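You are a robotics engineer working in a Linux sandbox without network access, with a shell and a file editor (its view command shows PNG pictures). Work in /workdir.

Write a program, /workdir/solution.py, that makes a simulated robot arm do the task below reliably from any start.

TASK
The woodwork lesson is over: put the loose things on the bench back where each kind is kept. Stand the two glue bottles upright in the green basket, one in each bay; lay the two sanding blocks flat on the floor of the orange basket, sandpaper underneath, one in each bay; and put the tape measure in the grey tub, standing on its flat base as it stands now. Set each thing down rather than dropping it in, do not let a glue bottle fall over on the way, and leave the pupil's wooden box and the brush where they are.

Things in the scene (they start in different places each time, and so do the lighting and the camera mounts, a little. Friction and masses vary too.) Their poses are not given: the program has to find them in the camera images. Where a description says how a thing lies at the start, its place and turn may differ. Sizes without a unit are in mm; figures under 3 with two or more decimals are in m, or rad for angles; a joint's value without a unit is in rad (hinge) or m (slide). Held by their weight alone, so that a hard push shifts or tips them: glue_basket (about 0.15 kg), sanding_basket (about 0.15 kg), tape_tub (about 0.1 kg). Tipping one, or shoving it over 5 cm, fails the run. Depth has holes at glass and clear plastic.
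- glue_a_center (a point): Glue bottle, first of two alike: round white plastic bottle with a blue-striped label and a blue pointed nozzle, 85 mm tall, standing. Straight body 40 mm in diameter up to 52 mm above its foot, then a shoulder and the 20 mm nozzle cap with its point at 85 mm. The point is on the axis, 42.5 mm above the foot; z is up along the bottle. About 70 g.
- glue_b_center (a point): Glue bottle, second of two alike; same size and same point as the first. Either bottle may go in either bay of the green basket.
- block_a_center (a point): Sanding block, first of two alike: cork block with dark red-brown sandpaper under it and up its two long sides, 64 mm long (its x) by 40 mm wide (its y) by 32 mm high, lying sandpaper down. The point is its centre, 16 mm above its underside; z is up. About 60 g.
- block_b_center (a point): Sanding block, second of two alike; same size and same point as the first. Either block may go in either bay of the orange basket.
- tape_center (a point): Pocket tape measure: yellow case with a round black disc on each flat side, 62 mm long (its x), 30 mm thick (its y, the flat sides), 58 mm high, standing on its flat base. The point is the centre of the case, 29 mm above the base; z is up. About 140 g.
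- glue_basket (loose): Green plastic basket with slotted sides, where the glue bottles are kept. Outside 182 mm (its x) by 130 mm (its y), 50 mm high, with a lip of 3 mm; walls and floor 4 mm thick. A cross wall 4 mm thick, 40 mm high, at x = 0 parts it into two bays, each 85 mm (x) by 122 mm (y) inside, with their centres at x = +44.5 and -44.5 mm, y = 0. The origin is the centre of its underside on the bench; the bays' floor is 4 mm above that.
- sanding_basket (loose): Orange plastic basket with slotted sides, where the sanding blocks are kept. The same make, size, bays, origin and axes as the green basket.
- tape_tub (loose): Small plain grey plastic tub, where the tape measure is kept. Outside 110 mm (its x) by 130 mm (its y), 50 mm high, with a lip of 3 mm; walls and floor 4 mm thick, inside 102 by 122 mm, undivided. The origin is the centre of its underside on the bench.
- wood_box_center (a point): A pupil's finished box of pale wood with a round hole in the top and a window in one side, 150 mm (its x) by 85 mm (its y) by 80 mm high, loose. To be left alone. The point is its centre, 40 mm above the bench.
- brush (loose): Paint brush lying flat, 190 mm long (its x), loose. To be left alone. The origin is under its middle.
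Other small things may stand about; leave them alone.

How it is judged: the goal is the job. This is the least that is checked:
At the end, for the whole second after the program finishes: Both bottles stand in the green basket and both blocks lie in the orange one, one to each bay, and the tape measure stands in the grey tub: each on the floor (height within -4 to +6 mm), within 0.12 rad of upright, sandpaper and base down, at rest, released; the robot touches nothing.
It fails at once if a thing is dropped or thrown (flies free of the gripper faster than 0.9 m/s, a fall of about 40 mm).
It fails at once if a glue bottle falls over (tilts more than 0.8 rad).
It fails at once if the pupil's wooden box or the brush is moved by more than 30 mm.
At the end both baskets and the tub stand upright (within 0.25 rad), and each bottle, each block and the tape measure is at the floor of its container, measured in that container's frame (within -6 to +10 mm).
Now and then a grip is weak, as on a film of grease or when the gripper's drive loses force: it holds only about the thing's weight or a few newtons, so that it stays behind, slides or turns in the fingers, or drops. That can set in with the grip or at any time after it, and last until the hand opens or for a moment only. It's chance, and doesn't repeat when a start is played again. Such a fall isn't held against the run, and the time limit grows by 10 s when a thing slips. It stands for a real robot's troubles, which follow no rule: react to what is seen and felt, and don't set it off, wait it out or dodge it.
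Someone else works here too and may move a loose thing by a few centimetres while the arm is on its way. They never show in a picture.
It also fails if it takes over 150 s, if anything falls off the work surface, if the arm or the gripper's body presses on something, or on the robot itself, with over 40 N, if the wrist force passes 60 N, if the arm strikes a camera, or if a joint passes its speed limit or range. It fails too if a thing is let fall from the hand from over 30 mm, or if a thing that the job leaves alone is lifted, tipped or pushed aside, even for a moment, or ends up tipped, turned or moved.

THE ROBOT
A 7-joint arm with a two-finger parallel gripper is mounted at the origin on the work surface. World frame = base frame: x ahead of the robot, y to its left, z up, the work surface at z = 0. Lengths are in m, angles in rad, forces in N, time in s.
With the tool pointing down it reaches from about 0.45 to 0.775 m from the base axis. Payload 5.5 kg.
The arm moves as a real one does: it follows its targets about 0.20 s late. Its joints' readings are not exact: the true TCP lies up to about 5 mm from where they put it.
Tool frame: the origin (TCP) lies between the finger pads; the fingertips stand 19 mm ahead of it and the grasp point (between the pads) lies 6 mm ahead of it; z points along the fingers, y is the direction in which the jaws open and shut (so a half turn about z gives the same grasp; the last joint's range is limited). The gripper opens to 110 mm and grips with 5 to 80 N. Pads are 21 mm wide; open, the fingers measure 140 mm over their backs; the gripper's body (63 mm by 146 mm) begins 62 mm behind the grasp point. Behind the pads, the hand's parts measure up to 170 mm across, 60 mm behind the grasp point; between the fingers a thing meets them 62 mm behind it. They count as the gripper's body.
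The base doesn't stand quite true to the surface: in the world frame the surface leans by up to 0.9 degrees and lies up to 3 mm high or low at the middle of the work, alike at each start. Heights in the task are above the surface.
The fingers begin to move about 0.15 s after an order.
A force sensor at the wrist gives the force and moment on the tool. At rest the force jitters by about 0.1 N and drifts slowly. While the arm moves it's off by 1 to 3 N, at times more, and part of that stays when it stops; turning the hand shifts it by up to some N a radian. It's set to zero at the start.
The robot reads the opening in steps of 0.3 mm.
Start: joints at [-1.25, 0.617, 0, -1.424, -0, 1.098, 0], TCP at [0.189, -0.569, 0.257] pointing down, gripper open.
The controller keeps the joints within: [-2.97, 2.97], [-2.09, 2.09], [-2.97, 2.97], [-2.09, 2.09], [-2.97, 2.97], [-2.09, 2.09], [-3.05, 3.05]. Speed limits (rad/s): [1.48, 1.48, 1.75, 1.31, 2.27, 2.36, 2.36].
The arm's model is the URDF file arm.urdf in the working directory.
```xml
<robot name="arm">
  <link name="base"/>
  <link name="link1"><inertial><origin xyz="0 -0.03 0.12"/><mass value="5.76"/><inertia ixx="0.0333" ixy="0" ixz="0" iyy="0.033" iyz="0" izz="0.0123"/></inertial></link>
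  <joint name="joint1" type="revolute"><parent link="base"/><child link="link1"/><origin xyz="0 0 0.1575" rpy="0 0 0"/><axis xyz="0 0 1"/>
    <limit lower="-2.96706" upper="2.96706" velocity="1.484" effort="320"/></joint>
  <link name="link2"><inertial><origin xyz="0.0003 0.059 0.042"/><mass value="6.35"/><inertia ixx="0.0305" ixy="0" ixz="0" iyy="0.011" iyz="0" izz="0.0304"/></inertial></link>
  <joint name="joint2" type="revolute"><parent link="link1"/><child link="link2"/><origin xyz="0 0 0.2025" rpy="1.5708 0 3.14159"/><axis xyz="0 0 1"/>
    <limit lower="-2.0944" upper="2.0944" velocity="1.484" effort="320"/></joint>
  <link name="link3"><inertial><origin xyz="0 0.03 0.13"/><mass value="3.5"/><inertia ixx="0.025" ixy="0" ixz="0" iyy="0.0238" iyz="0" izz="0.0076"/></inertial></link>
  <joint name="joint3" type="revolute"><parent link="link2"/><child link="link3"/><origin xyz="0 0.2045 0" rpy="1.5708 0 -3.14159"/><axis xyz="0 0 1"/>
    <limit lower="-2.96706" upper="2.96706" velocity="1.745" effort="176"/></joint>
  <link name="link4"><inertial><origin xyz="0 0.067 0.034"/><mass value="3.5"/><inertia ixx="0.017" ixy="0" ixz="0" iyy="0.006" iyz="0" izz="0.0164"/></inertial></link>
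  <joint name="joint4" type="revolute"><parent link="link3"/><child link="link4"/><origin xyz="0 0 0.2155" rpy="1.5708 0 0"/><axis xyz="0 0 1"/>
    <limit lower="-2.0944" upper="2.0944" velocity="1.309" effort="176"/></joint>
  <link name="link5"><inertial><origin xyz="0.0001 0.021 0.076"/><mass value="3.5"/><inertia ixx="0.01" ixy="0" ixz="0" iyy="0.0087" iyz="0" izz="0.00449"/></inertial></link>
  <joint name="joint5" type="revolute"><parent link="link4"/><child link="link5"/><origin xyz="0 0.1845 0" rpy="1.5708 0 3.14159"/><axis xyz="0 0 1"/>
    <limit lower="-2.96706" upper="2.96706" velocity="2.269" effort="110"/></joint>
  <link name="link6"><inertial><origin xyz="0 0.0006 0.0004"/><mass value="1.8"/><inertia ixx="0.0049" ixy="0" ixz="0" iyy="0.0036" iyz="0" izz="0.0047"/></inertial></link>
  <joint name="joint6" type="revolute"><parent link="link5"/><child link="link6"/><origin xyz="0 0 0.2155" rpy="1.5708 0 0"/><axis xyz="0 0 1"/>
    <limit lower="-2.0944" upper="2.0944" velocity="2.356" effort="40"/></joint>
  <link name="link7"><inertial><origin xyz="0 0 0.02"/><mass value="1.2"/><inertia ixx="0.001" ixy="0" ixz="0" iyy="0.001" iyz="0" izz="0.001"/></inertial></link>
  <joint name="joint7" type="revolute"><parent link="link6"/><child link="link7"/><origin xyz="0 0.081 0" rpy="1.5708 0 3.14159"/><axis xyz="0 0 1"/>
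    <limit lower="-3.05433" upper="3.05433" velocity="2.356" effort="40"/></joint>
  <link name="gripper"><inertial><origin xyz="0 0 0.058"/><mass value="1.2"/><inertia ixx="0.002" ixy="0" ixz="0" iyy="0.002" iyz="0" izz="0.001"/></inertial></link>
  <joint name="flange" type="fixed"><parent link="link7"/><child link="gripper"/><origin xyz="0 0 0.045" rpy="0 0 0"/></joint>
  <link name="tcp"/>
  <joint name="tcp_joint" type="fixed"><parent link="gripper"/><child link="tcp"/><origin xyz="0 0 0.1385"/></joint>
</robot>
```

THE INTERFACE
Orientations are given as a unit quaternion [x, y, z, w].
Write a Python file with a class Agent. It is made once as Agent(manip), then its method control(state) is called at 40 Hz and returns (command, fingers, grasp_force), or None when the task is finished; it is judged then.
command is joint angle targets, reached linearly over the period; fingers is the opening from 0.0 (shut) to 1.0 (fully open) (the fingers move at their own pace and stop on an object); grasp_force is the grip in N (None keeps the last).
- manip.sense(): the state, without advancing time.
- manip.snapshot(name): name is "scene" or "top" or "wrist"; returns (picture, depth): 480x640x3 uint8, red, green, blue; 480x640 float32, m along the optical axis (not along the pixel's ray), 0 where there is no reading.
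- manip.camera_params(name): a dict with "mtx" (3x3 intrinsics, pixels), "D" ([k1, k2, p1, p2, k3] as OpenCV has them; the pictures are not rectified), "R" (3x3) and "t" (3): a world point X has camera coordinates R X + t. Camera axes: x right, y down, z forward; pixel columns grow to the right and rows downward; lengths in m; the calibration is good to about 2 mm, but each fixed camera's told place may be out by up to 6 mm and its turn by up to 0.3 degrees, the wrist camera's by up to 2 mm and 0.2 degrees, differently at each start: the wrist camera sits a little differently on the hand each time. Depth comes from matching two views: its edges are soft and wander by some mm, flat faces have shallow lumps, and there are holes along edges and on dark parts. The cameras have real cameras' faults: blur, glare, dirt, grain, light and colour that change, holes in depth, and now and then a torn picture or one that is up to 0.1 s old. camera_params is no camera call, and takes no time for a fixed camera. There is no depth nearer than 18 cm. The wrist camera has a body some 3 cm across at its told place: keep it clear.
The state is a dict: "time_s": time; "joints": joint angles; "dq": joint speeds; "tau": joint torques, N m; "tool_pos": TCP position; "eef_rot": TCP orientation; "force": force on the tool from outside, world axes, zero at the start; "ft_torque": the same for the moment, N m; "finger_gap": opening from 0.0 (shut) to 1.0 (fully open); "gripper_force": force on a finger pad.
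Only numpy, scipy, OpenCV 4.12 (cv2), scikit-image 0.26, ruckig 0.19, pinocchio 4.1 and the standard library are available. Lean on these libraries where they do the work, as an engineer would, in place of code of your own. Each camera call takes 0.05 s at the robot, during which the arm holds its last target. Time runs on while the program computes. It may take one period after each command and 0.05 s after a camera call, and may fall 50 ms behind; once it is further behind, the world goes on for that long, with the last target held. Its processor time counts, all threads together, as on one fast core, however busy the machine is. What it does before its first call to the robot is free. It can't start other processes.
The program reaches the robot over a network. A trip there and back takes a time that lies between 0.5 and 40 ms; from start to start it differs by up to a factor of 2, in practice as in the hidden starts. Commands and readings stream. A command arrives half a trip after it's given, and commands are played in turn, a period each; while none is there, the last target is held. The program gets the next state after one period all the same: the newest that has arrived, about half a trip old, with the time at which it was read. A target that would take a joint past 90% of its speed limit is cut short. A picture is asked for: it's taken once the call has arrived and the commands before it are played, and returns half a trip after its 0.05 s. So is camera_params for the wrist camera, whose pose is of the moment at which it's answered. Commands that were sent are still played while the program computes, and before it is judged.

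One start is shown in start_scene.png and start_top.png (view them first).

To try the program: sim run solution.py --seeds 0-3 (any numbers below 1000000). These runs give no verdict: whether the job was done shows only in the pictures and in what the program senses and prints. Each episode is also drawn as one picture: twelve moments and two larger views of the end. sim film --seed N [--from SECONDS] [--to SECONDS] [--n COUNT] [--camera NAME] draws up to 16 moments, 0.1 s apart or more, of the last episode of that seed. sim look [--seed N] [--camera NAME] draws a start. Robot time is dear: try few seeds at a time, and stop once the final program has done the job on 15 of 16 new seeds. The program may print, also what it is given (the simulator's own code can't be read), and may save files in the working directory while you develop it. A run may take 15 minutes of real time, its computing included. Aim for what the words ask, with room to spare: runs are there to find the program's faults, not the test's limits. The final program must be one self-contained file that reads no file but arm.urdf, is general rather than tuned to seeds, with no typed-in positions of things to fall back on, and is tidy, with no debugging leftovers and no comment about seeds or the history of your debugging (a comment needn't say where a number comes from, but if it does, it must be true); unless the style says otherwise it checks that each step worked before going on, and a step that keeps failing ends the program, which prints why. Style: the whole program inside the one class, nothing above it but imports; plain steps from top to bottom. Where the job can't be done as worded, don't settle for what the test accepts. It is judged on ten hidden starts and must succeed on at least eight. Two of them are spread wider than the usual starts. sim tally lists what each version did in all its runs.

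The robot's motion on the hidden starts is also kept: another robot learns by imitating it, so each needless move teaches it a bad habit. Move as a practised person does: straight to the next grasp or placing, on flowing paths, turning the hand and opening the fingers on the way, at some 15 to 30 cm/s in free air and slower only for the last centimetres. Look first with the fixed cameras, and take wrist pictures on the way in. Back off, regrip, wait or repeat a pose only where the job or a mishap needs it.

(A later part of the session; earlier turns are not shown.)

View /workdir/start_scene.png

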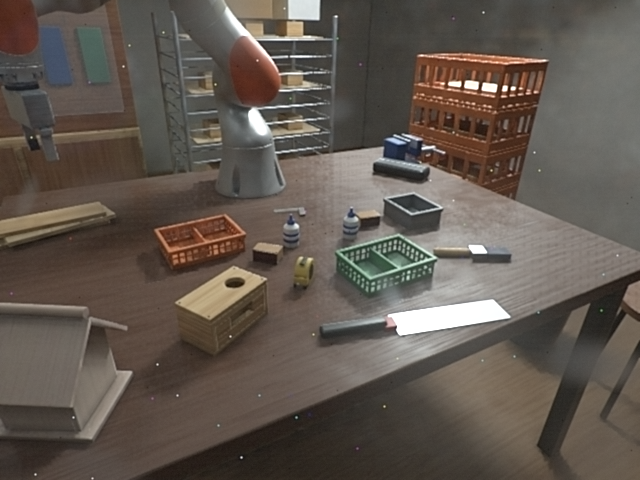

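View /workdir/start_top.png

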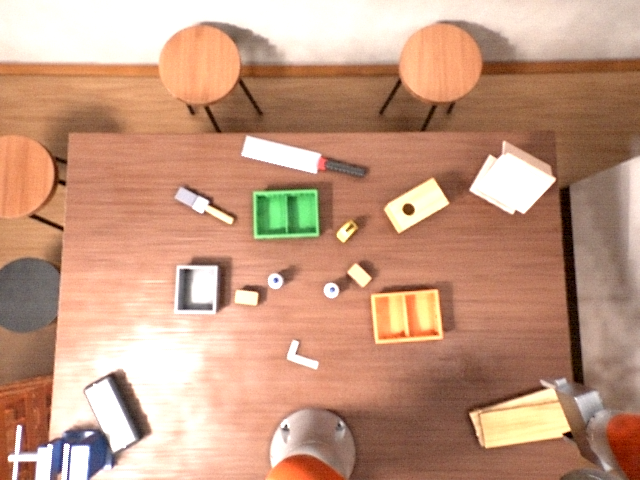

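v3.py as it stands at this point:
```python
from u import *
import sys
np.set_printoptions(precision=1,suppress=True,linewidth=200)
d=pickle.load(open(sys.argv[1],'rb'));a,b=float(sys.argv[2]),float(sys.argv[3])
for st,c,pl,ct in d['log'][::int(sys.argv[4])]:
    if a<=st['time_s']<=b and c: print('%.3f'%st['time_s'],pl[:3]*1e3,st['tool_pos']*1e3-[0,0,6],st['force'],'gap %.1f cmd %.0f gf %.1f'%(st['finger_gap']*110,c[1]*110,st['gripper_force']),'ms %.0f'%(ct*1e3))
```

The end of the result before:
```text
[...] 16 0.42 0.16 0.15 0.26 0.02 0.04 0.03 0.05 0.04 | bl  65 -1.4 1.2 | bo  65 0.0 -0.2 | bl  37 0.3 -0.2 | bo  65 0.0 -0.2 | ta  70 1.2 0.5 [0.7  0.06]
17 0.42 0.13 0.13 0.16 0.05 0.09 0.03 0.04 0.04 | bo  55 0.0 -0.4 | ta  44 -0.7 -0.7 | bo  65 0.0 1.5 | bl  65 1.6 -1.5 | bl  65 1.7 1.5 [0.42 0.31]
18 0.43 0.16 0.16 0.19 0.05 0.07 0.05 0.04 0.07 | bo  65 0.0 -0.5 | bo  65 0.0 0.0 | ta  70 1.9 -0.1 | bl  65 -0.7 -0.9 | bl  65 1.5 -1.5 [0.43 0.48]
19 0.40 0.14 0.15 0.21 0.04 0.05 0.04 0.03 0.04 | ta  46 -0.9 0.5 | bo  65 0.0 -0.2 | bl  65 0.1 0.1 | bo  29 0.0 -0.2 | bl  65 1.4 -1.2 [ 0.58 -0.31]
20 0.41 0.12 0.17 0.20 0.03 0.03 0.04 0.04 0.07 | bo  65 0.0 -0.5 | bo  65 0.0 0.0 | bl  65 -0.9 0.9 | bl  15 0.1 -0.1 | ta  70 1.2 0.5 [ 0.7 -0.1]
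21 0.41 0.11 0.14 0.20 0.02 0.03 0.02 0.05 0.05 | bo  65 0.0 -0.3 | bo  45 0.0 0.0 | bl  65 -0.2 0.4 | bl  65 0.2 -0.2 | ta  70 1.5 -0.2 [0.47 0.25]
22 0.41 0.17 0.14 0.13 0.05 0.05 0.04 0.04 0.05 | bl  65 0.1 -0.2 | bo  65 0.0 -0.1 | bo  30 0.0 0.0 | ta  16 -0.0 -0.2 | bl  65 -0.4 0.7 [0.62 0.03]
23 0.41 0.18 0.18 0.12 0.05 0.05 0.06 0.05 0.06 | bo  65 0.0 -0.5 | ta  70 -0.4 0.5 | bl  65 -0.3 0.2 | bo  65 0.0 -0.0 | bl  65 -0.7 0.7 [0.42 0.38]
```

```bash
cd /workdir; cat solution.py wrap.txt > dev.py; sim run dev.py --seeds 0-3
```

```text
seed 0: ran (40.89 s, 0.53 s of it while the program computed)
  peaks (forces smoothed over 0.04 s; joint_speed as a share of its limit): {'wrist_N': 26.78, 'joint_speed': 0.61}
  printed:
    0.00 [('basket', [0.668, -0.047], 1.38, 0.12), ('basket', [0.455, -0.352], 1.64, 0.16), ('tub', [0.508, 0.461], 1.39, 0.18), ('bottle', [0.43, -0.064], 0.0, 0.03), ('bottle', [0.538, -0.034], 0.0, 0.04), ('tape', [0.434, 0.174], 1.82, 0.07), ('block', [0.537, 0.147], 1.61, 0.03), ('block', [0.549, 0.042], 2.73, 0.02)]
    0.00 bottle room 0.058 span 0.040 yaw 1.89 end 1.38
    3.17   level -1.5
    3.17   refit bottle [-0.1 -0.3] 0.000 misfit 0.043
    3.17   room 0.054
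    4.35   gap 39.4 [-0.7  0.   3.1]
    6.40   level 2.8
    6.40   refit basket [-3.9  4.2] -0.008 misfit 0.117
    7.79   touch True 0.1
    8.69   refit bottle [-0.2 -0.2] 0.000 misfit 0.037
    8.69 bottle room 0.025 span 0.040 yaw 1.37 end 1.37
    9.81   level -1.6
    9.81   refit bottle [ 1.3 -0.7] 0.000 misfit 0.036
    9.81   room 0.023
    11.03   gap 39.4 [-0.8  0.2  1.3]
    12.61   level 1.6
    12.61   refit basket [-1.  -0.3] 0.001 misfit 0.136
    14.03   touch True 0.2
    14.93   refit bottle [ 0.  -0.1] 0.000 misfit 0.037
    14.93 block room 0.046 span 0.040 yaw 1.61 end 1.64
    16.24   level -2.4
    16.24   refit block [-2.9 -0.2] -0.037 misfit 0.014
    16.24   room 0.045
    17.52   gap 39.7 [-0.7  0.   2.8]
    20.02   level 1.6
    20.02   refit basket [1.2 1.1] 0.016 misfit 0.126
    21.36   touch True 0.1
    22.16   refit block [ 0.1 -0.8] 0.009 misfit 0.016
    22.16 tape room 0.070 span 0.030 yaw 1.82 end 1.39
    24.48   level -6.4
    25.32   level -2.6
    25.32   refit tape [-2.4 -3.9] -0.085 misfit 0.022
    25.32   room 0.070
    26.74   gap 30.7 [-0.1  0.2  3.5]
    28.77   level 1.5
    28.77   refit tub [-2.   1.6] -0.019 misfit 0.077
    29.98   touch True 0.2
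    30.86   refit tape [-0.4  0.3] 0.002 misfit 0.019
    30.86 block room 0.065 span 0.040 yaw 2.73 end 1.66
    32.96   level 0.5
    32.96   refit block [-1.5 -3. ] 0.081 misfit 0.014
    32.96   room 0.065
    34.20   gap 39.7 [-0.5  0.6  0.9]
    36.62   level 1.0
    36.62   refit basket [0.1 1.4] 0.000 misfit 0.123
    37.87   touch True 1.2
    38.67   refit block [-0.3 -3.1] 0.004 misfit 0.014
    Everything is put away.
    data/run_14627.pkl
seed 1: ran (39.93 s, 0.42 s of it while the program computed)
  peaks (forces smoothed over 0.04 s; joint_speed as a share of its limit): {'wrist_N': 32.18, 'joint_speed': 0.62}
  printed:
    0.00 [('basket', [0.67, -0.016], 1.54, 0.11), ('basket', [0.403, -0.393], 1.74, 0.15), ('tub', [0.398, 0.434], 1.59, 0.16), ('bottle', [0.532, 0.141], 0.0, 0.03), ('bottle', [0.395, -0.242], 0.0, 0.05), ('tape', [0.445, 0.024], -0.02, 0.03), ('block', [0.408, -0.091], 1.7, 0.02), ('block', [0.528, 0.038], 1.77, 0.02)]
    0.00 bottle room 0.065 span 0.040 yaw 1.89 end 1.74
    2.58   level -1.2
    2.58   refit bottle [ 9.2 -7.1] 0.000 misfit 0.035
    2.58   room 0.065
    3.79   gap 39.4 [0.7 0.8 0.8]
    5.04   level 0.8
    5.04   refit basket [0.9 1.1] 0.010 misfit 0.128
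    6.25   touch True 0.8
    7.20   refit bottle [2.  0.6] 0.000 misfit 0.053
    7.20 block room 0.065 span 0.040 yaw 1.70 end 1.54
    8.73   level -1.5
    8.73   refit block [-0.9 -0.9] 0.029 misfit 0.018
    8.73   room 0.065
    10.07   gap 39.7 [0.2 0.5 0.6]
    12.09   level 2.3
    12.09   refit basket [-3.9  2.7] 0.007 misfit 0.158
    13.44   touch True 0.0
    14.29   refit block [ 1.3 -2.4] -0.005 misfit 0.021
    14.29 bottle room 0.065 span 0.040 yaw 1.55 end 1.75
    15.75   level -2.4
    15.75   refit bottle [-0.1 -1. ] 0.000 misfit 0.049
    15.75   room 0.065
    16.98   gap 39.4 [ 0.6 -0.   1. ]
    20.11   level 2.4
    20.11   refit basket [0.5 1.1] -0.000 misfit 0.118
    21.99   touch True -5.1
    22.97   refit bottle [1.7 0.2] 0.000 misfit 0.049
    22.97 block room 0.016 span 0.040 yaw 1.77 end 1.55
    25.32   level -1.8
    25.32   refit block [0.6 2.7] -0.018 misfit 0.015
    25.32   room 0.016
    26.63   gap 39.7 [-0.7 -0.1  0.9]
    28.11   level 0.6
    28.11   refit basket [-0.1 -1. ] -0.013 misfit 0.118
    29.37   touch True 1.3
    30.19   refit block [ 1.6 -1.2] -0.022 misfit 0.025
    30.19 tape room 0.070 span 0.030 yaw 3.13 end 3.16
    32.05   level -1.3
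    32.05   refit tape [-0.6 -1.4] 0.178 misfit 0.024
    32.05   room 0.070
    33.28   gap 31.0 [0.9 1.2 1.6]
    35.61   level -1.0
    35.61   refit tub [-6.6  2.9] 0.004 misfit 0.117
    36.84   touch True 0.9
    37.74   refit tape [-1.1  1.9] -0.115 misfit 0.026
    Everything is put away.
    data/run_14624.pkl
seed 2: ran (39.53 s, 0.45 s of it while the program computed)
  peaks (forces smoothed over 0.04 s; joint_speed as a share of its limit): {'wrist_N': 28.36, 'joint_speed': 0.73}; upsets: ['glue_a was moved 19 mm at 3.7 s']
  printed:
    0.00 [('basket', [0.447, 0.27], 1.4, 0.14), ('basket', [0.401, -0.314], 1.38, 0.14), ('tub', [0.67, 0.114], 1.44, 0.13), ('bottle', [0.641, -0.136], 0.0, 0.06), ('bottle', [0.551, 0.022], 0.0, 0.05), ('tape', [0.533, 0.099], 2.58, 0.04), ('block', [0.424, -0.144], 2.04, 0.03), ('block', [0.447, 0.042], 1.56, 0.04)]
    0.00 block room 0.065 span 0.040 yaw 2.04 end 1.38
    2.89   level -0.8
    2.89   refit block [-4.   1.9] -0.050 misfit 0.018
    2.89   room 0.065
    4.17   gap 39.7 [-0.4 -0.3  2.1]
    5.49   level 0.4
    5.49   refit basket [ 1.9 -0.1] 0.013 misfit 0.164
    6.74   touch True 1.2
    7.54   refit block [-0.2 -0.1] 0.001 misfit 0.015
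    7.54 bottle room 0.065 span 0.040 yaw 1.39 end 1.40
    9.09   level -0.7
    9.09   refit bottle [-0.3 -3.4] 0.000 misfit 0.041
    9.09   room 0.065
    10.30   gap 39.7 [ 0.2 -0.3  0.5]
    10.50 WEAK 8.450842498568818
    12.80   level -1.5
    12.80   refit basket [-0.1  1.4] 0.007 misfit 0.132
    14.46   touch True -2.6
    15.38   refit bottle [-0.5 -1. ] 0.000 misfit 0.047
    15.38 block room 0.053 span 0.040 yaw 1.56 end 1.39
    16.67   level 0.4
    16.67   refit block [-0.5 -0.1] -0.022 misfit 0.015
    16.67   room 0.065
    17.95   gap 39.7 [-0.5 -0.2  1.8]
    20.25   level 1.3
    20.25   refit basket [0.9 1.3] 0.004 misfit 0.126
    21.53   touch True 1.1
    22.33   refit block [-0.4 -2.4] 0.007 misfit 0.018
    22.33 bottle room 0.065 span 0.040 yaw 1.39 end 1.40
    24.39   level -1.0
    24.39   refit bottle [16.2 -7.9] 0.000 misfit 0.041
    24.39   room 0.065
    25.15   level 0.1
    25.15   refit bottle [-0.3 -0.5] 0.000 misfit 0.041
    25.15   room 0.065
    26.51   gap 39.7 [-0.2 -0.3  0.8]
    28.68   level -0.7
    28.68   refit basket [-1.8 -0.6] -0.004 misfit 0.134
    30.09   touch True 0.7
    30.99   refit bottle [-0.2  0.2] 0.000 misfit 0.041
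    30.99 tape room 0.070 span 0.030 yaw 2.58 end 3.01
    32.52   level 1.4
    32.52   refit tape [-4.7  1. ] 0.011 misfit 0.021
    32.52   room 0.070
    33.77   gap 29.8 [-0.5  0.   1.6]
    35.22   level 0.5
    35.22   refit tub [-5.1 -0.7] -0.024 misfit 0.095
    36.44   touch True 0.9
    37.32   refit tape [0.8 0. ] 0.018 misfit 0.020
    Everything is put away.
    data/run_14622.pkl
seed 3: ran (42.42 s, 0.39 s of it while the program computed)
  peaks (forces smoothed over 0.04 s; joint_speed as a share of its limit): {'wrist_N': 26.17, 'joint_speed': 0.7}; upsets: ['glue_a was moved 25 mm at 2.0 s']
  printed:
    0.00 [('basket', [0.562, -0.425], 1.6, 0.15), ('basket', [0.714, -0.015], 1.44, 0.16), ('tub', [0.454, 0.347], 1.57, 0.18), ('bottle', [0.544, -0.153], 0.0, 0.03), ('bottle', [0.356, 0.246], 0.0, 0.04), ('tape', [0.455, -0.028], 1.71, 0.05), ('block', [0.573, -0.001], 1.22, 0.03), ('block', [0.428, 0.087], 2.03, 0.02)]
    0.00 bottle room 0.065 span 0.040 yaw 1.89 end 1.60
    3.09   level 0.9
    3.09   refit bottle [-9.8 27.4] 0.000 misfit 0.058
    3.09   room 0.065
    3.87   level -1.0
    3.87   refit bottle [-0.2  0.5] 0.000 misfit 0.039
    3.87   room 0.065
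    5.22   gap 39.4 [-0.7 -0.2  1.4]
    7.03   level 1.1
    7.03   refit basket [0.5 7. ] 0.001 misfit 0.101
    8.30   touch True -0.1
    9.20   refit bottle [ 0.7 -0.1] 0.000 misfit 0.041
    9.20 tape room 0.058 span 0.030 yaw 1.71 end 1.57
    11.16   level -0.3
    11.16   refit tape [2.1 1. ] 0.123 misfit 0.023
    11.16   room 0.056
    12.43   gap 29.8 [-0.9 -0.1  0. ]
    14.61   level 1.4
    14.61   refit tub [-1.6 -3.7] 0.001 misfit 0.068
    15.78   touch True 1.0
    16.66   refit tape [-0.9  0.5] 0.066 misfit 0.023
    16.66 bottle room 0.065 span 0.040 yaw 1.58 end 1.60
    17.84   level -0.8
    17.84   refit bottle [ 0.5 -0.2] 0.000 misfit 0.048
    17.84   room 0.065
    19.04   gap 39.4 [-0.7 -0.2  2.8]
    23.02   level -0.9
    23.02   refit basket [0.2 1. ] -0.006 misfit 0.155
    24.75   touch True -3.0
    25.68   refit bottle [ 0.6 -0.7] 0.000 misfit 0.039
    25.68 block room 0.038 span 0.040 yaw 1.22 end 1.44
    27.95   level 1.4
    27.95   refit block [-1.9  1.8] -0.029 misfit 0.020
    27.95   room 0.038
    29.27   gap 39.7 [ 0.1 -0.1  1.2]
    30.75   level -0.9
    30.75   refit basket [-2.   1.1] -0.013 misfit 0.155
    31.91   touch True 2.2
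    32.71   refit block [-0.2 -3. ] -0.006 misfit 0.015
    32.71 block room 0.065 span 0.040 yaw 2.03 end 1.42
    34.63   level -0.9
    34.63   refit block [ 2.3 -2.9] 0.003 misfit 0.018
    34.63   room 0.065
    35.92   gap 39.7 [-0.1 -0.1  1.7]
    38.09   level 2.3
    38.09   refit basket [-0.4 -0.9] 0.009 misfit 0.131
    39.44   touch True -0.1
    40.24   refit block [-0.3 -0.9] -0.010 misfit 0.023
    Everything is put away.
    data/run_14625.pkl
seed 0 drawn, picture: /workdir/pics/film_31_0.png
seed 1 drawn, picture: /workdir/pics/film_31_1.png
seed 2 drawn, picture: /workdir/pics/film_31_2.png
seed 3 drawn, picture: /workdir/pics/film_31_3.png
4 run
```

View /workdir/pics/film_31_2.png

```bash
cd /workdir; python3 v3.py data/run_14622.pkl 10.1 11.2 1;python3 v3.py data/run_14622.pkl 12.5 15 2; echo; python3 v3.py data/run_14624.pkl 20.7 22.6 2;echo;  python3 v3.py data/run_14627.pkl 7.2 8.3 1
```

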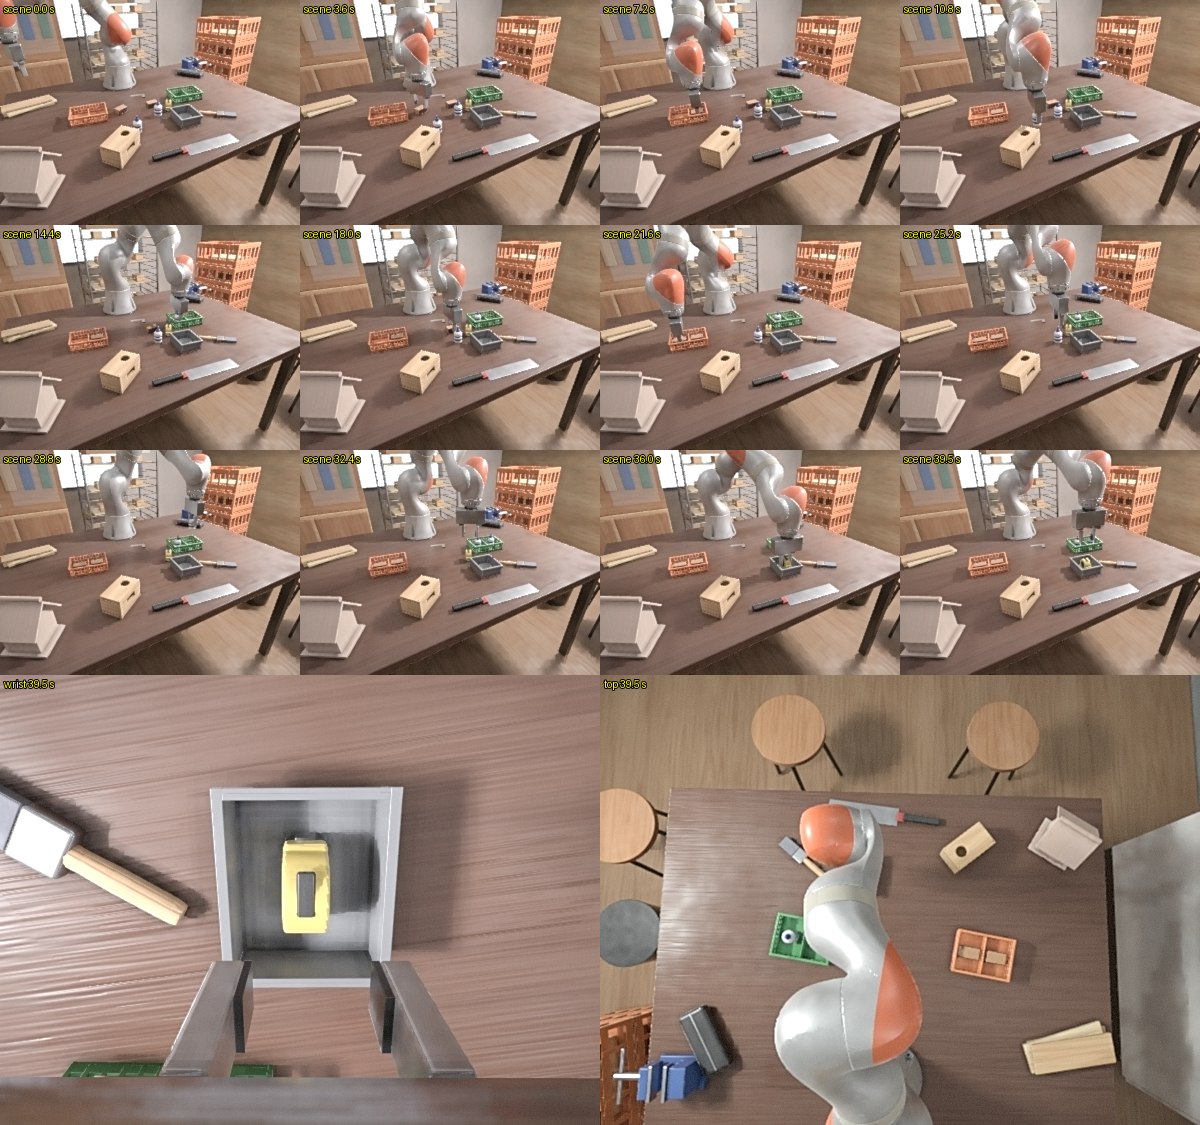

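```text
10.100 [ 637.7 -137.3   43.8] [ 637.7 -137.3   44. ] [ 0.1 -0.3 -0.5] gap 66.0 cmd 0 gf 0.0 ms 1
10.125 [ 637.7 -137.3   43.8] [ 637.7 -137.3   43.9] [ 0.1 -0.3 -0.3] gap 66.0 cmd 0 gf 0.0 ms 0
10.150 [ 637.7 -137.3   43.8] [ 637.7 -137.3   43.8] [ 0.  -0.2 -0.4] gap 66.0 cmd 0 gf 0.0 ms 0
10.175 [ 637.7 -137.3   43.8] [ 637.7 -137.3   43.8] [ 0.1 -0.1 -0.2] gap 66.0 cmd 0 gf 0.0 ms 0
10.200 [ 637.7 -137.3   43.8] [ 637.7 -137.3   43.8] [-0.  -0.3  0. ] gap 62.9 cmd 0 gf 0.0 ms 0
10.225 [ 637.7 -137.3   43.8] [ 637.7 -137.3   43.8] [ 0.1 -0.3 -0.1] gap 57.1 cmd 0 gf 0.0 ms 0
10.250 [ 637.7 -137.3   43.8] [ 637.8 -137.3   43.9] [ 0.1 -0.4 -0.1] gap 49.0 cmd 0 gf 0.0 ms 0
10.275 [ 637.7 -137.3   43.8] [ 637.7 -137.3   43.9] [ 1.7 -0.6 -1. ] gap 40.3 cmd 0 gf 2.2 ms 0
10.300 [ 637.7 -137.3   43.8] [ 637.7 -137.3   43.8] [ 0.2 -0.3  0.5] gap 39.7 cmd 0 gf 15.9 ms 0
10.325 [ 637.7 -137.3   44. ] [ 637.7 -137.3   43.8] [-0.1 -0.2  0.5] gap 39.7 cmd 0 gf 16.0 ms 0
10.350 [ 637.7 -137.3   44.3] [ 637.7 -137.3   43.8] [-0.2 -0.2  0.7] gap 39.7 cmd 0 gf 15.9 ms 0
10.375 [ 637.7 -137.3   45. ] [ 637.7 -137.3   43.9] [-0.3 -0.1  0.8] gap 39.7 cmd 0 gf 15.9 ms 0
10.400 [ 637.7 -137.3   46.1] [ 637.7 -137.3   43.8] [-0.1 -0.2  0.4] gap 39.7 cmd 0 gf 15.9 ms 0
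10.425 [ 637.7 -137.3   47.7] [ 637.7 -137.3   43.9] [ 0.2 -0.3 -0.7] gap 39.7 cmd 0 gf 16.0 ms 0
10.450 [ 637.7 -137.3   49.9] [ 637.7 -137.3   44. ] [ 0.1 -0.2 -1.2] gap 39.7 cmd 0 gf 16.0 ms 1
10.475 [ 637.7 -137.3   52.7] [ 637.7 -137.3   44.2] [ 0.  -0.3 -1.1] gap 39.4 cmd 0 gf 10.6 ms 0
10.500 [ 637.7 -137.3   56.1] [ 637.6 -137.3   44.6] [-0.1 -0.3 -1.9] gap 39.4 cmd 0 gf 8.5 ms 0
10.525 [ 637.7 -137.3   60. ] [ 637.6 -137.3   45.4] [ 0.  -0.  -2.4] gap 39.4 cmd 0 gf 7.7 ms 0
10.550 [ 637.7 -137.3   64.4] [ 637.6 -137.3   46.6] [ 0.2 -0.  -2.7] gap 39.4 cmd 0 gf 7.5 ms 0
10.575 [ 637.7 -137.3   69.2] [ 637.6 -137.3   48.2] [-0.1 -0.  -3. ] gap 39.4 cmd 0 gf 7.4 ms 0
10.600 [ 637.7 -137.3   74.4] [ 637.5 -137.3   50.3] [-0.  -0.1 -2.8] gap 39.4 cmd 0 gf 7.4 ms 1
10.625 [ 637.7 -137.3   79.8] [ 637.5 -137.3   52.8] [ 0.2 -0.  -3.3] gap 39.4 cmd 0 gf 7.4 ms 0
10.650 [ 637.7 -137.3   85.3] [ 637.5 -137.2   55.9] [ 0.7  0.2 -3.4] gap 39.4 cmd 0 gf 7.4 ms 0
10.675 [ 637.7 -137.3   90.8] [ 637.6 -137.3   59.6] [ 0.5  0.6 -3. ] gap 39.4 cmd 0 gf 7.4 ms 0
10.700 [ 637.7 -137.3   96.3] [ 637.6 -137.3   63.7] [ 0.6  1.2 -2.3] gap 39.4 cmd 0 gf 7.4 ms 0
10.725 [ 637.7 -137.3  101.8] [ 637.7 -137.3   68.2] [-0.1  0.6 -2. ] gap 39.4 cmd 0 gf 7.4 ms 0
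10.750 [ 637.7 -137.3  107.3] [ 637.8 -137.3   72.9] [ 0.5  0.2 -1.7] gap 39.4 cmd 0 gf 7.4 ms 0
10.775 [ 637.7 -137.3  112.8] [ 637.8 -137.4   77.9] [ 0.5 -0.1 -1.3] gap 39.4 cmd 0 gf 7.4 ms 0
10.800 [ 637.7 -137.2  118.3] [ 637.9 -137.3   83.1] [-0.3 -0.6 -0.6] gap 39.4 cmd 0 gf 7.4 ms 0
10.825 [ 637.5 -136.9  123.8] [ 638.  -137.4   88.3] [-0.2 -0.9 -0.8] gap 39.4 cmd 0 gf 7.4 ms 0
10.850 [ 637.2 -136.3  129.3] [ 638.  -137.4   93.6] [-0.3 -0.8 -0.4] gap 39.4 cmd 0 gf 7.4 ms 0
10.875 [ 636.6 -135.3  134.8] [ 638.1 -137.4   99. ] [-0.6 -0.1 -0. ] gap 39.4 cmd 0 gf 7.4 ms 0
10.900 [ 635.8 -133.9  140.3] [ 638.1 -137.4  104.4] [ 0.2 -0.6  0.6] gap 39.4 cmd 0 gf 7.4 ms 0
10.925 [ 634.7 -132.   145.7] [ 638.1 -137.2  109.9] [ 0.4 -0.8  0.2] gap 39.4 cmd 0 gf 7.4 ms 0
10.950 [ 633.4 -129.5  151. ] [ 638.  -137.   115.3] [ 0.7 -1.4 -0.4] gap 39.4 cmd 0 gf 7.4 ms 0
10.975 [ 631.8 -126.6  156. ] [ 637.7 -136.7  120.8] [ 0.7 -0.7 -0.1] gap 39.4 cmd 0 gf 7.4 ms 0
11.000 [ 629.9 -123.2  160.6] [ 637.3 -136.1  126.2] [ 0.7 -1.7 -0.8] gap 39.4 cmd 0 gf 7.4 ms 0
11.025 [ 627.7 -119.3  164.8] [ 636.7 -135.   131.7] [ 0.2 -1.8 -0.1] gap 39.4 cmd 0 gf 7.4 ms 0
11.050 [ 625.3 -114.9  168.3] [ 635.9 -133.6  137.1] [ 0.7 -1.2  1. ] gap 39.4 cmd 0 gf 7.4 ms 0
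11.075 [ 622.6 -110.   171.4] [ 634.9 -131.8  142.5] [ 1.1 -2.1  1.2] gap 39.4 cmd 0 gf 7.4 ms 0
11.100 [ 619.6 -104.7  173.8] [ 633.7 -129.5  147.7] [-0.5 -2.   0.5] gap 39.4 cmd 0 gf 7.4 ms 1
11.125 [616.5 -99.1 175.7] [ 632.3 -126.7  152.6] [ 0.5 -1.7  1.3] gap 39.4 cmd 0 gf 7.4 ms 0
11.150 [613.2 -93.2 177. ] [ 630.5 -123.5  157.2] [ 0.6 -1.5  1. ] gap 39.4 cmd 0 gf 7.4 ms 0
11.175 [609.8 -87.1 177.9] [ 628.5 -119.8  161.3] [ 0.7 -1.7  1.1] gap 39.4 cmd 0 gf 7.4 ms 0
11.200 [606.4 -81.  178.4] [ 626.3 -115.6  165. ] [ 1.2 -1.8  2.2] gap 39.4 cmd 0 gf 7.4 ms 0
12.500 [438.7 221.2 178.5] [453.9 195.7 178.6] [-0.2 -0.3 -0.6] gap 39.4 cmd 0 gf 7.4 ms 0
12.550 [436.8 224.6 177.5] [448.6 205.  178.6] [-0.5  0.6 -0.9] gap 39.4 cmd 0 gf 7.4 ms 0
12.600 [435.9 226.2 174.7] [444.3 212.6 178.7] [-1.6  0.9 -0.7] gap 39.4 cmd 0 gf 7.4 ms 0
12.650 [435.7 226.7 170.1] [440.9 218.3 178.2] [-0.9  1.3  1. ] gap 39.4 cmd 0 gf 7.4 ms 0
12.700 [435.6 226.7 164.3] [438.6 222.2 177. ] [-0.8  0.7  1.5] gap 39.4 cmd 0 gf 7.4 ms 0
12.750 [435.6 226.7 158.4] [437.3 224.5 174.3] [0.1 1.1 1.4] gap 39.4 cmd 0 gf 7.4 ms 0
12.800 [435.7 226.7 152.3] [436.6 225.6 170.1] [-0.2  1.   0.7] gap 39.4 cmd 0 gf 7.4 ms 37
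12.933 [435.7 227.1 145.9] [435.9 226.5 156.5] [-0.1 -0.2 -1.8] gap 39.4 cmd 0 gf 7.4 ms 0
12.983 [435.8 227.7 138.6] [435.8 226.5 152.8] [ 0.1 -0.9 -0.5] gap 39.4 cmd 0 gf 7.4 ms 0
13.033 [435.9 228.  131.1] [435.8 226.7 148.8] [-0.2 -0.3  0.3] gap 39.4 cmd 0 gf 7.4 ms 0
13.083 [435.9 228.  123.6] [435.9 227.2 144. ] [ 0.1 -0.1  0.5] gap 39.4 cmd 0 gf 7.4 ms 0
13.133 [435.9 228.  116.1] [436.  227.7 138.2] [0.1 0.4 0.4] gap 39.4 cmd 0 gf 7.4 ms 0
13.183 [435.9 228.  108.6] [436.1 227.9 131.7] [ 0.5 -0.6 -0.9] gap 39.4 cmd 0 gf 7.4 ms 0
13.233 [435.9 228.  101.1] [436.1 228.  124.8] [ 0.4  0.1 -0.4] gap 39.4 cmd 0 gf 7.4 ms 0
13.283 [435.9 228.   93.6] [436.1 228.  117.6] [ 0.4  1.  -0.5] gap 39.4 cmd 0 gf 7.4 ms 0
13.333 [435.9 228.   86.1] [436.1 228.1 110.3] [ 0.2  0.2 -1. ] gap 39.4 cmd 0 gf 7.4 ms 0
13.383 [435.9 228.   78.6] [436.2 228.1 103. ] [ 0.3 -0.6 -1.1] gap 39.4 cmd 0 gf 7.4 ms 0
13.433 [435.9 228.   71.1] [436.1 228.1  95.6] [-0.2  0.3 -1.1] gap 39.4 cmd 0 gf 7.4 ms 0
13.483 [435.9 228.   63.6] [436.1 228.1  88.1] [ 0.2 -0.1 -0.5] gap 39.4 cmd 0 gf 7.4 ms 0
13.533 [435.9 228.   56.4] [436.1 228.2  80.7] [ 0.1  0.5 -0.6] gap 39.4 cmd 0 gf 7.4 ms 0
13.583 [435.9 228.   50.5] [436.2 228.1  73.2] [-0.3 -0.9 -1.3] gap 39.4 cmd 0 gf 7.4 ms 0
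13.633 [435.9 228.   46.6] [436.1 228.1  65.8] [ 0.1 -0.7 -0.7] gap 39.4 cmd 0 gf 7.4 ms 0
13.683 [435.9 228.   44.3] [436.1 228.1  58.9] [ 0.6 -0.5 -1.6] gap 39.4 cmd 0 gf 7.4 ms 1
13.733 [435.9 228.   42.5] [436.  228.1  53.2] [-0.1 -0.4 -2.6] gap 39.4 cmd 0 gf 7.4 ms 0
13.783 [435.9 228.   41.8] [436.  228.   49.1] [ 0.  -0.6 -1.5] gap 39.4 cmd 0 gf 7.4 ms 1
13.833 [435.9 228.   42.2] [435.9 228.   46. ] [ 0.1 -0.6 -1.4] gap 39.4 cmd 0 gf 7.4 ms 0
13.883 [435.9 228.   42.7] [435.8 228.   44. ] [-0.1 -0.1 -1.6] gap 39.4 cmd 0 gf 7.4 ms 0
13.933 [435.9 228.   42.6] [435.8 228.   43. ] [ 0.3 -0.2 -1.4] gap 39.4 cmd 0 gf 7.4 ms 0
13.983 [435.9 228.   42. ] [435.8 228.   42.9] [ 0.1 -0.2 -0.9] gap 39.4 cmd 0 gf 7.4 ms 0
14.033 [435.9 228.   41.4] [435.9 228.   42.8] [ 0.1 -0.3 -0.5] gap 39.4 cmd 0 gf 7.4 ms 0
14.083 [435.9 228.   40.8] [435.9 228.   42.5] [ 0.2 -0.2 -0.5] gap 39.4 cmd 0 gf 7.4 ms 0
14.133 [435.9 228.   40.2] [435.9 228.   42.1] [ 0.  -0.2  0.6] gap 39.4 cmd 0 gf 7.4 ms 0
14.183 [435.9 228.   39.6] [435.9 228.   41.5] [ 0.1 -0.3  0.8] gap 39.4 cmd 0 gf 7.4 ms 0
14.233 [435.9 228.   39. ] [435.9 228.   41. ] [-0.1 -0.1  0.6] gap 39.4 cmd 0 gf 7.4 ms 0
14.283 [435.9 228.   38.4] [435.9 228.   40.4] [-0.  -0.1  0.5] gap 39.4 cmd 0 gf 7.4 ms 0
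14.333 [435.9 228.   37.8] [435.9 228.   39.8] [0.1 0.3 0.5] gap 39.4 cmd 0 gf 7.4 ms 0
14.383 [435.9 228.   37.2] [435.9 228.   39.2] [ 0.1 -0.2  0.5] gap 39.4 cmd 0 gf 7.4 ms 0
14.433 [435.9 228.   36.6] [435.9 228.   38.6] [-0.1 -0.3  0.6] gap 39.4 cmd 0 gf 7.4 ms 0
14.483 [435.9 228.   38.6] [435.9 228.1  38.1] [-7.2 -0.5 25.2] gap 39.4 cmd 55 gf 16.0 ms 0
14.533 [435.9 228.   38.6] [435.8 228.2  37.7] [-6.3 -0.6 29.7] gap 39.4 cmd 55 gf 16.0 ms 0
14.583 [435.9 228.   38.6] [435.9 228.1  37.7] [-5.8 -0.5 22.4] gap 39.4 cmd 55 gf 16.0 ms 0
14.633 [435.9 228.   38.6] [435.9 228.1  37.9] [-1.4  0.2  5. ] gap 39.4 cmd 55 gf 16.0 ms 0
14.683 [435.9 228.   38.8] [435.9 228.1  38. ] [ 0.1 -0.2  0. ] gap 47.5 cmd 55 gf 0.0 ms 0
14.733 [435.9 228.   39.8] [435.9 228.   38.2] [ 0.1 -0.1  0.1] gap 52.7 cmd 55 gf 0.0 ms 0
14.783 [435.9 228.   42.5] [435.9 228.   38.4] [ 0.  -0.  -0.3] gap 54.5 cmd 55 gf 0.0 ms 0
14.833 [435.9 228.   47.5] [435.9 228.   38.8] [-0.1 -0.1 -0.8] gap 55.0 cmd 55 gf 0.0 ms 0
14.883 [435.9 228.   54.8] [435.8 228.   40.2] [-0.1 -0.1 -1.6] gap 55.3 cmd 55 gf 0.0 ms 0
14.933 [435.9 228.   64. ] [435.8 228.   43. ] [-0.6 -0.1 -2.2] gap 55.3 cmd 55 gf 0.0 ms 0
14.983 [435.9 228.   74.6] [435.8 227.9  47.8] [-1.  -0.4 -2. ] gap 55.3 cmd 55 gf 0.0 ms 0

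20.742 [ 421.2 -441.4   80. ] [ 421.4 -441.5  105.8] [-0.3 -0.3 -0.8] gap 39.1 cmd 0 gf 16.0 ms 1
20.792 [ 421.2 -441.4   72.5] [ 421.3 -441.5   98.3] [-0.1  0.3 -0. ] gap 39.1 cmd 0 gf 16.0 ms 0
20.842 [ 421.2 -441.4   65.4] [ 421.4 -441.5   90.8] [ 0.4 -0.3 -0.5] gap 39.1 cmd 0 gf 16.0 ms 0
20.892 [ 421.2 -441.4   59.4] [ 421.4 -441.5   83.4] [-0.7 -1.7 -1. ] gap 39.1 cmd 0 gf 16.0 ms 0
20.942 [ 421.2 -441.4   55.4] [ 421.3 -441.5   75.9] [-0.1 -0.1 -1.4] gap 39.1 cmd 0 gf 16.0 ms 0
20.992 [ 421.2 -441.4   53.1] [ 421.3 -441.5   69. ] [ 0.2  0.1 -2.1] gap 39.1 cmd 0 gf 16.0 ms 0
21.042 [ 421.2 -441.4   51.3] [ 421.3 -441.4   63. ] [ 0.1 -0.3 -1.8] gap 39.1 cmd 0 gf 16.0 ms 0
21.092 [ 421.2 -441.4   50.6] [ 421.2 -441.3   58.5] [ 0.  -0.3 -2.1] gap 39.1 cmd 0 gf 16.0 ms 0
21.142 [ 421.2 -441.4   51. ] [ 421.2 -441.3   55.3] [ 0.   0.1 -2.4] gap 39.1 cmd 0 gf 16.0 ms 0
21.192 [ 421.2 -441.4   51.5] [ 421.2 -441.3   53. ] [ 0.2  0.1 -2.4] gap 39.1 cmd 0 gf 16.0 ms 0
21.242 [ 421.2 -441.4   51.4] [ 421.2 -441.3   51.9] [ 0.2 -0.  -1.8] gap 39.1 cmd 0 gf 16.0 ms 0
21.292 [ 421.2 -441.4   50.8] [ 421.2 -441.3   51.6] [ 0.3  0.3 -1.1] gap 39.1 cmd 0 gf 16.0 ms 0
21.342 [ 421.2 -441.4   50.2] [ 421.2 -441.3   51.6] [ 0.1  0.2 -0.6] gap 39.1 cmd 0 gf 16.0 ms 0
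21.392 [ 421.2 -441.4   49.6] [ 421.2 -441.3   51.4] [ 0.   0.1 -0.5] gap 39.1 cmd 0 gf 16.0 ms 0
21.442 [ 421.2 -441.4   49. ] [ 421.2 -441.3   50.9] [ 0.1 -0.  -0.7] gap 39.1 cmd 0 gf 16.0 ms 1
21.492 [ 421.2 -441.4   48.4] [ 421.2 -441.4   50.4] [-0.7  0.4  1.5] gap 39.1 cmd 0 gf 16.0 ms 1
21.542 [ 421.2 -441.4   47.8] [ 421.2 -441.3   49.9] [-0.5  0.4  1.7] gap 39.1 cmd 0 gf 16.0 ms 0
21.592 [ 421.2 -441.4   47.2] [ 421.2 -441.4   49.3] [-0.4  0.1  1.8] gap 39.1 cmd 0 gf 16.0 ms 0
21.642 [ 421.2 -441.4   46.6] [ 421.2 -441.4   48.7] [-0.3  0.2  1.8] gap 39.1 cmd 0 gf 16.0 ms 0
21.692 [ 421.2 -441.4   46. ] [ 421.2 -441.4   48.1] [-0.5  0.2  2. ] gap 39.1 cmd 0 gf 16.0 ms 0
21.742 [ 421.2 -441.4   45.4] [ 421.2 -441.4   47.5] [-0.7 -0.1  1.8] gap 39.1 cmd 0 gf 16.0 ms 0
21.792 [ 421.2 -441.4   44.8] [ 421.3 -441.4   46.9] [-0.3  0.3  1.8] gap 39.1 cmd 0 gf 16.0 ms 0
21.842 [ 421.2 -441.4   44.2] [ 421.2 -441.4   46.3] [-0.4  0.1  2. ] gap 39.1 cmd 0 gf 16.0 ms 0
21.892 [ 421.2 -441.4   43.6] [ 421.2 -441.4   45.7] [-0.8 -0.2  1.7] gap 39.1 cmd 0 gf 16.0 ms 0
21.942 [ 421.2 -441.4   43. ] [ 421.2 -441.4   45.1] [-0.6 -0.   1.6] gap 39.1 cmd 0 gf 16.0 ms 0
21.992 [ 421.2 -441.4   44.9] [ 421.2 -441.4   44.6] [-4.6  1.4 20.1] gap 39.1 cmd 55 gf 16.0 ms 0
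22.042 [ 421.2 -441.4   44.9] [ 421.2 -441.6   44.4] [-8.3  3.4 29.3] gap 39.1 cmd 55 gf 16.0 ms 0
22.092 [ 421.2 -441.4   44.9] [ 421.2 -441.7   44.1] [-9.7  4.6 34.3] gap 39.4 cmd 55 gf 15.9 ms 0
22.142 [ 421.2 -441.4   44.9] [ 421.1 -441.7   44.2] [-6.1  2.4 19.3] gap 39.4 cmd 55 gf 16.0 ms 0
22.192 [ 421.2 -441.4   44.9] [ 421.2 -441.6   44.3] [ 0.4 -0.3 -0.4] gap 40.8 cmd 55 gf 0.0 ms 0
22.242 [ 421.2 -441.4   45. ] [ 421.2 -441.4   44.3] [ 0.2  0.2 -0.1] gap 49.5 cmd 55 gf 0.0 ms 0
22.292 [ 421.2 -441.4   46.1] [ 421.2 -441.4   44.5] [0.2 0.  0.1] gap 53.3 cmd 55 gf 0.0 ms 0
22.342 [ 421.2 -441.4   48.8] [ 421.2 -441.4   44.7] [0.1 0.  0. ] gap 54.5 cmd 55 gf 0.0 ms 0
22.392 [ 421.2 -441.4   53.8] [ 421.2 -441.3   45. ] [ 0.2  0.1 -0.6] gap 54.8 cmd 55 gf 0.0 ms 0
22.442 [ 421.2 -441.4   61. ] [ 421.2 -441.3   46.1] [ 0.5 -0.1 -1.1] gap 55.0 cmd 55 gf 0.0 ms 0
22.492 [ 421.2 -441.4   70.3] [ 421.2 -441.2   48.6] [-0.1 -0.4 -1.1] gap 55.0 cmd 55 gf 0.0 ms 0
22.542 [ 421.2 -441.4   80.9] [ 421.1 -441.2   53. ] [ 0.2  0.1 -2.1] gap 55.0 cmd 55 gf 0.0 ms 0
22.592 [ 421.2 -441.4   91.9] [ 421.1 -441.3   59.4] [ 0.9  0.9 -1.1] gap 55.0 cmd 55 gf 0.0 ms 0

7.217 [655.7 -86.3  54.5] [655.8 -86.4  69.9] [-0.   0.7 -1.8] gap 39.4 cmd 0 gf 16.0 ms 0
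7.242 [655.7 -86.3  53.4] [655.8 -86.3  66.7] [ 0.5  0.4 -2.9] gap 39.4 cmd 0 gf 16.0 ms 0
7.267 [655.7 -86.3  52.4] [655.7 -86.4  63.7] [-0.2  0.6 -2.7] gap 39.4 cmd 0 gf 16.0 ms 0
7.292 [655.7 -86.3  51.7] [655.7 -86.4  61.2] [-0.3 -0.2 -2.9] gap 39.4 cmd 0 gf 16.0 ms 0
7.317 [655.7 -86.3  51.3] [655.6 -86.3  59.1] [ 0.4  0.1 -2.2] gap 39.4 cmd 0 gf 16.0 ms 0
7.342 [655.7 -86.3  51.2] [655.6 -86.3  57.4] [ 0.8 -0.4 -1.8] gap 39.4 cmd 0 gf 16.0 ms 0
7.367 [655.7 -86.3  51.4] [655.6 -86.3  55.9] [ 0.4  0.1 -1.6] gap 39.4 cmd 0 gf 16.0 ms 0
7.392 [655.7 -86.3  51.6] [655.5 -86.3  54.6] [ 0.1  0.2 -1.1] gap 39.4 cmd 0 gf 16.0 ms 0
7.417 [655.7 -86.3  51.9] [655.6 -86.3  53.6] [-0.2  0.  -1.9] gap 39.4 cmd 0 gf 16.0 ms 1
7.442 [655.7 -86.3  52.1] [655.5 -86.3  52.9] [-0.   0.2 -2.2] gap 39.4 cmd 0 gf 16.0 ms 0
7.467 [655.7 -86.3  52.1] [655.6 -86.3  52.5] [ 0.1 -0.  -1.9] gap 39.4 cmd 0 gf 16.0 ms 1
7.492 [655.7 -86.3  51.9] [655.5 -86.3  52.2] [ 0.3 -0.  -1.5] gap 39.4 cmd 0 gf 16.0 ms 0
7.517 [655.7 -86.3  51.6] [655.6 -86.3  52.2] [ 0.4 -0.1 -1.3] gap 39.4 cmd 0 gf 16.0 ms 0
7.542 [655.7 -86.3  51.3] [655.6 -86.3  52.2] [ 0.5  0.2 -0.9] gap 39.4 cmd 0 gf 16.0 ms 1
7.567 [655.7 -86.3  51. ] [655.6 -86.3  52.1] [ 0.5 -0.  -0.6] gap 39.4 cmd 0 gf 16.0 ms 0
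7.592 [655.7 -86.3  50.7] [655.6 -86.3  52.1] [ 0.5 -0.  -0.7] gap 39.4 cmd 0 gf 16.0 ms 0
7.617 [655.7 -86.3  50.4] [655.7 -86.3  52. ] [ 0.5 -0.  -0.7] gap 39.4 cmd 0 gf 16.0 ms 0
7.642 [655.7 -86.3  50.1] [655.7 -86.3  51.8] [ 0.4 -0.  -0.8] gap 39.4 cmd 0 gf 16.0 ms 0
7.667 [655.7 -86.3  49.8] [655.7 -86.3  51.5] [ 0.3  0.1 -1.2] gap 39.4 cmd 0 gf 16.0 ms 0
7.692 [655.7 -86.3  49.5] [655.7 -86.3  51.3] [ 0.4  0.2 -0.8] gap 39.4 cmd 0 gf 16.0 ms 0
7.717 [655.7 -86.3  49.2] [655.7 -86.3  51. ] [ 0.5  0.2 -1. ] gap 39.4 cmd 0 gf 16.0 ms 1
7.742 [655.7 -86.3  48.9] [655.7 -86.3  50.7] [ 0.4  0.3 -1. ] gap 39.4 cmd 0 gf 16.0 ms 0
7.767 [655.7 -86.3  48.6] [655.6 -86.3  50.4] [ 0.4  0.2 -0.9] gap 39.4 cmd 0 gf 16.0 ms 0
7.792 [655.7 -86.3  50.4] [655.6 -86.3  50.1] [-1.1 -0.9  5.3] gap 39.4 cmd 55 gf 16.0 ms 0
7.817 [655.7 -86.3  50.4] [655.7 -86.4  50. ] [-3.8 -1.7 15.5] gap 39.4 cmd 55 gf 16.0 ms 0
7.842 [655.7 -86.3  50.4] [655.7 -86.5  49.9] [-6.5 -1.  22.8] gap 39.4 cmd 55 gf 16.0 ms 0
7.867 [655.7 -86.3  50.4] [655.7 -86.5  49.8] [-8.7 -0.7 27.6] gap 39.4 cmd 55 gf 16.1 ms 0
7.892 [655.7 -86.3  50.4] [655.7 -86.5  49.9] [-7.4 -0.4 23.1] gap 39.4 cmd 55 gf 16.0 ms 0
7.917 [655.7 -86.3  50.4] [655.7 -86.5  49.9] [-6.  -0.1 17.1] gap 39.4 cmd 55 gf 16.0 ms 0
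7.942 [655.7 -86.3  50.4] [655.7 -86.5  50. ] [-4.1 -0.2 12.5] gap 39.4 cmd 55 gf 16.0 ms 0
7.967 [655.7 -86.3  50.4] [655.7 -86.4  50. ] [ 1.9 -0.3  0.4] gap 40.0 cmd 55 gf 0.0 ms 0
7.992 [655.7 -86.3  50.4] [655.7 -86.4  50. ] [ 0.7 -0.  -0.4] gap 44.0 cmd 55 gf 0.0 ms 0
8.017 [655.7 -86.3  50.6] [655.7 -86.4  50. ] [ 0.4  0.  -0.2] gap 48.7 cmd 55 gf 0.0 ms 0
8.042 [655.7 -86.3  50.9] [655.7 -86.3  50. ] [ 0.3  0.2 -0.2] gap 51.6 cmd 55 gf 0.0 ms 1
8.067 [655.7 -86.3  51.6] [655.7 -86.3  50.1] [ 0.3  0.2 -0. ] gap 53.0 cmd 55 gf 0.0 ms 0
8.092 [655.7 -86.3  52.7] [655.7 -86.3  50.1] [ 0.4  0.2 -0. ] gap 53.9 cmd 55 gf 0.0 ms 0
8.117 [655.7 -86.3  54.3] [655.7 -86.3  50.3] [ 0.4  0.2 -0.3] gap 54.5 cmd 55 gf 0.0 ms 1
8.142 [655.7 -86.3  56.6] [655.6 -86.3  50.4] [ 0.3  0.  -0.5] gap 55.0 cmd 55 gf 0.0 ms 0
8.167 [655.7 -86.3  59.3] [655.6 -86.4  50.8] [ 0.1  0.1 -0.8] gap 55.0 cmd 55 gf 0.0 ms 0
8.192 [655.7 -86.3  62.7] [655.6 -86.3  51.3] [ 0.3  0.4 -1.1] gap 55.3 cmd 55 gf 0.0 ms 1
8.217 [655.7 -86.3  66.6] [655.5 -86.3  52.3] [-0.1  0.2 -1.4] gap 55.3 cmd 55 gf 0.0 ms 0
8.242 [655.7 -86.3  71. ] [655.5 -86.3  53.6] [ 0.2  0.  -1.5] gap 55.3 cmd 55 gf 0.0 ms 0
8.267 [655.7 -86.3  75.8] [655.5 -86.3  55.4] [ 0.3  0.  -2.1] gap 55.3 cmd 55 gf 0.0 ms 0
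8.292 [655.7 -86.3  81. ] [655.5 -86.3  57.6] [ 0.7 -0.1 -2.2] gap 55.3 cmd 55 gf 0.0 ms 0
```

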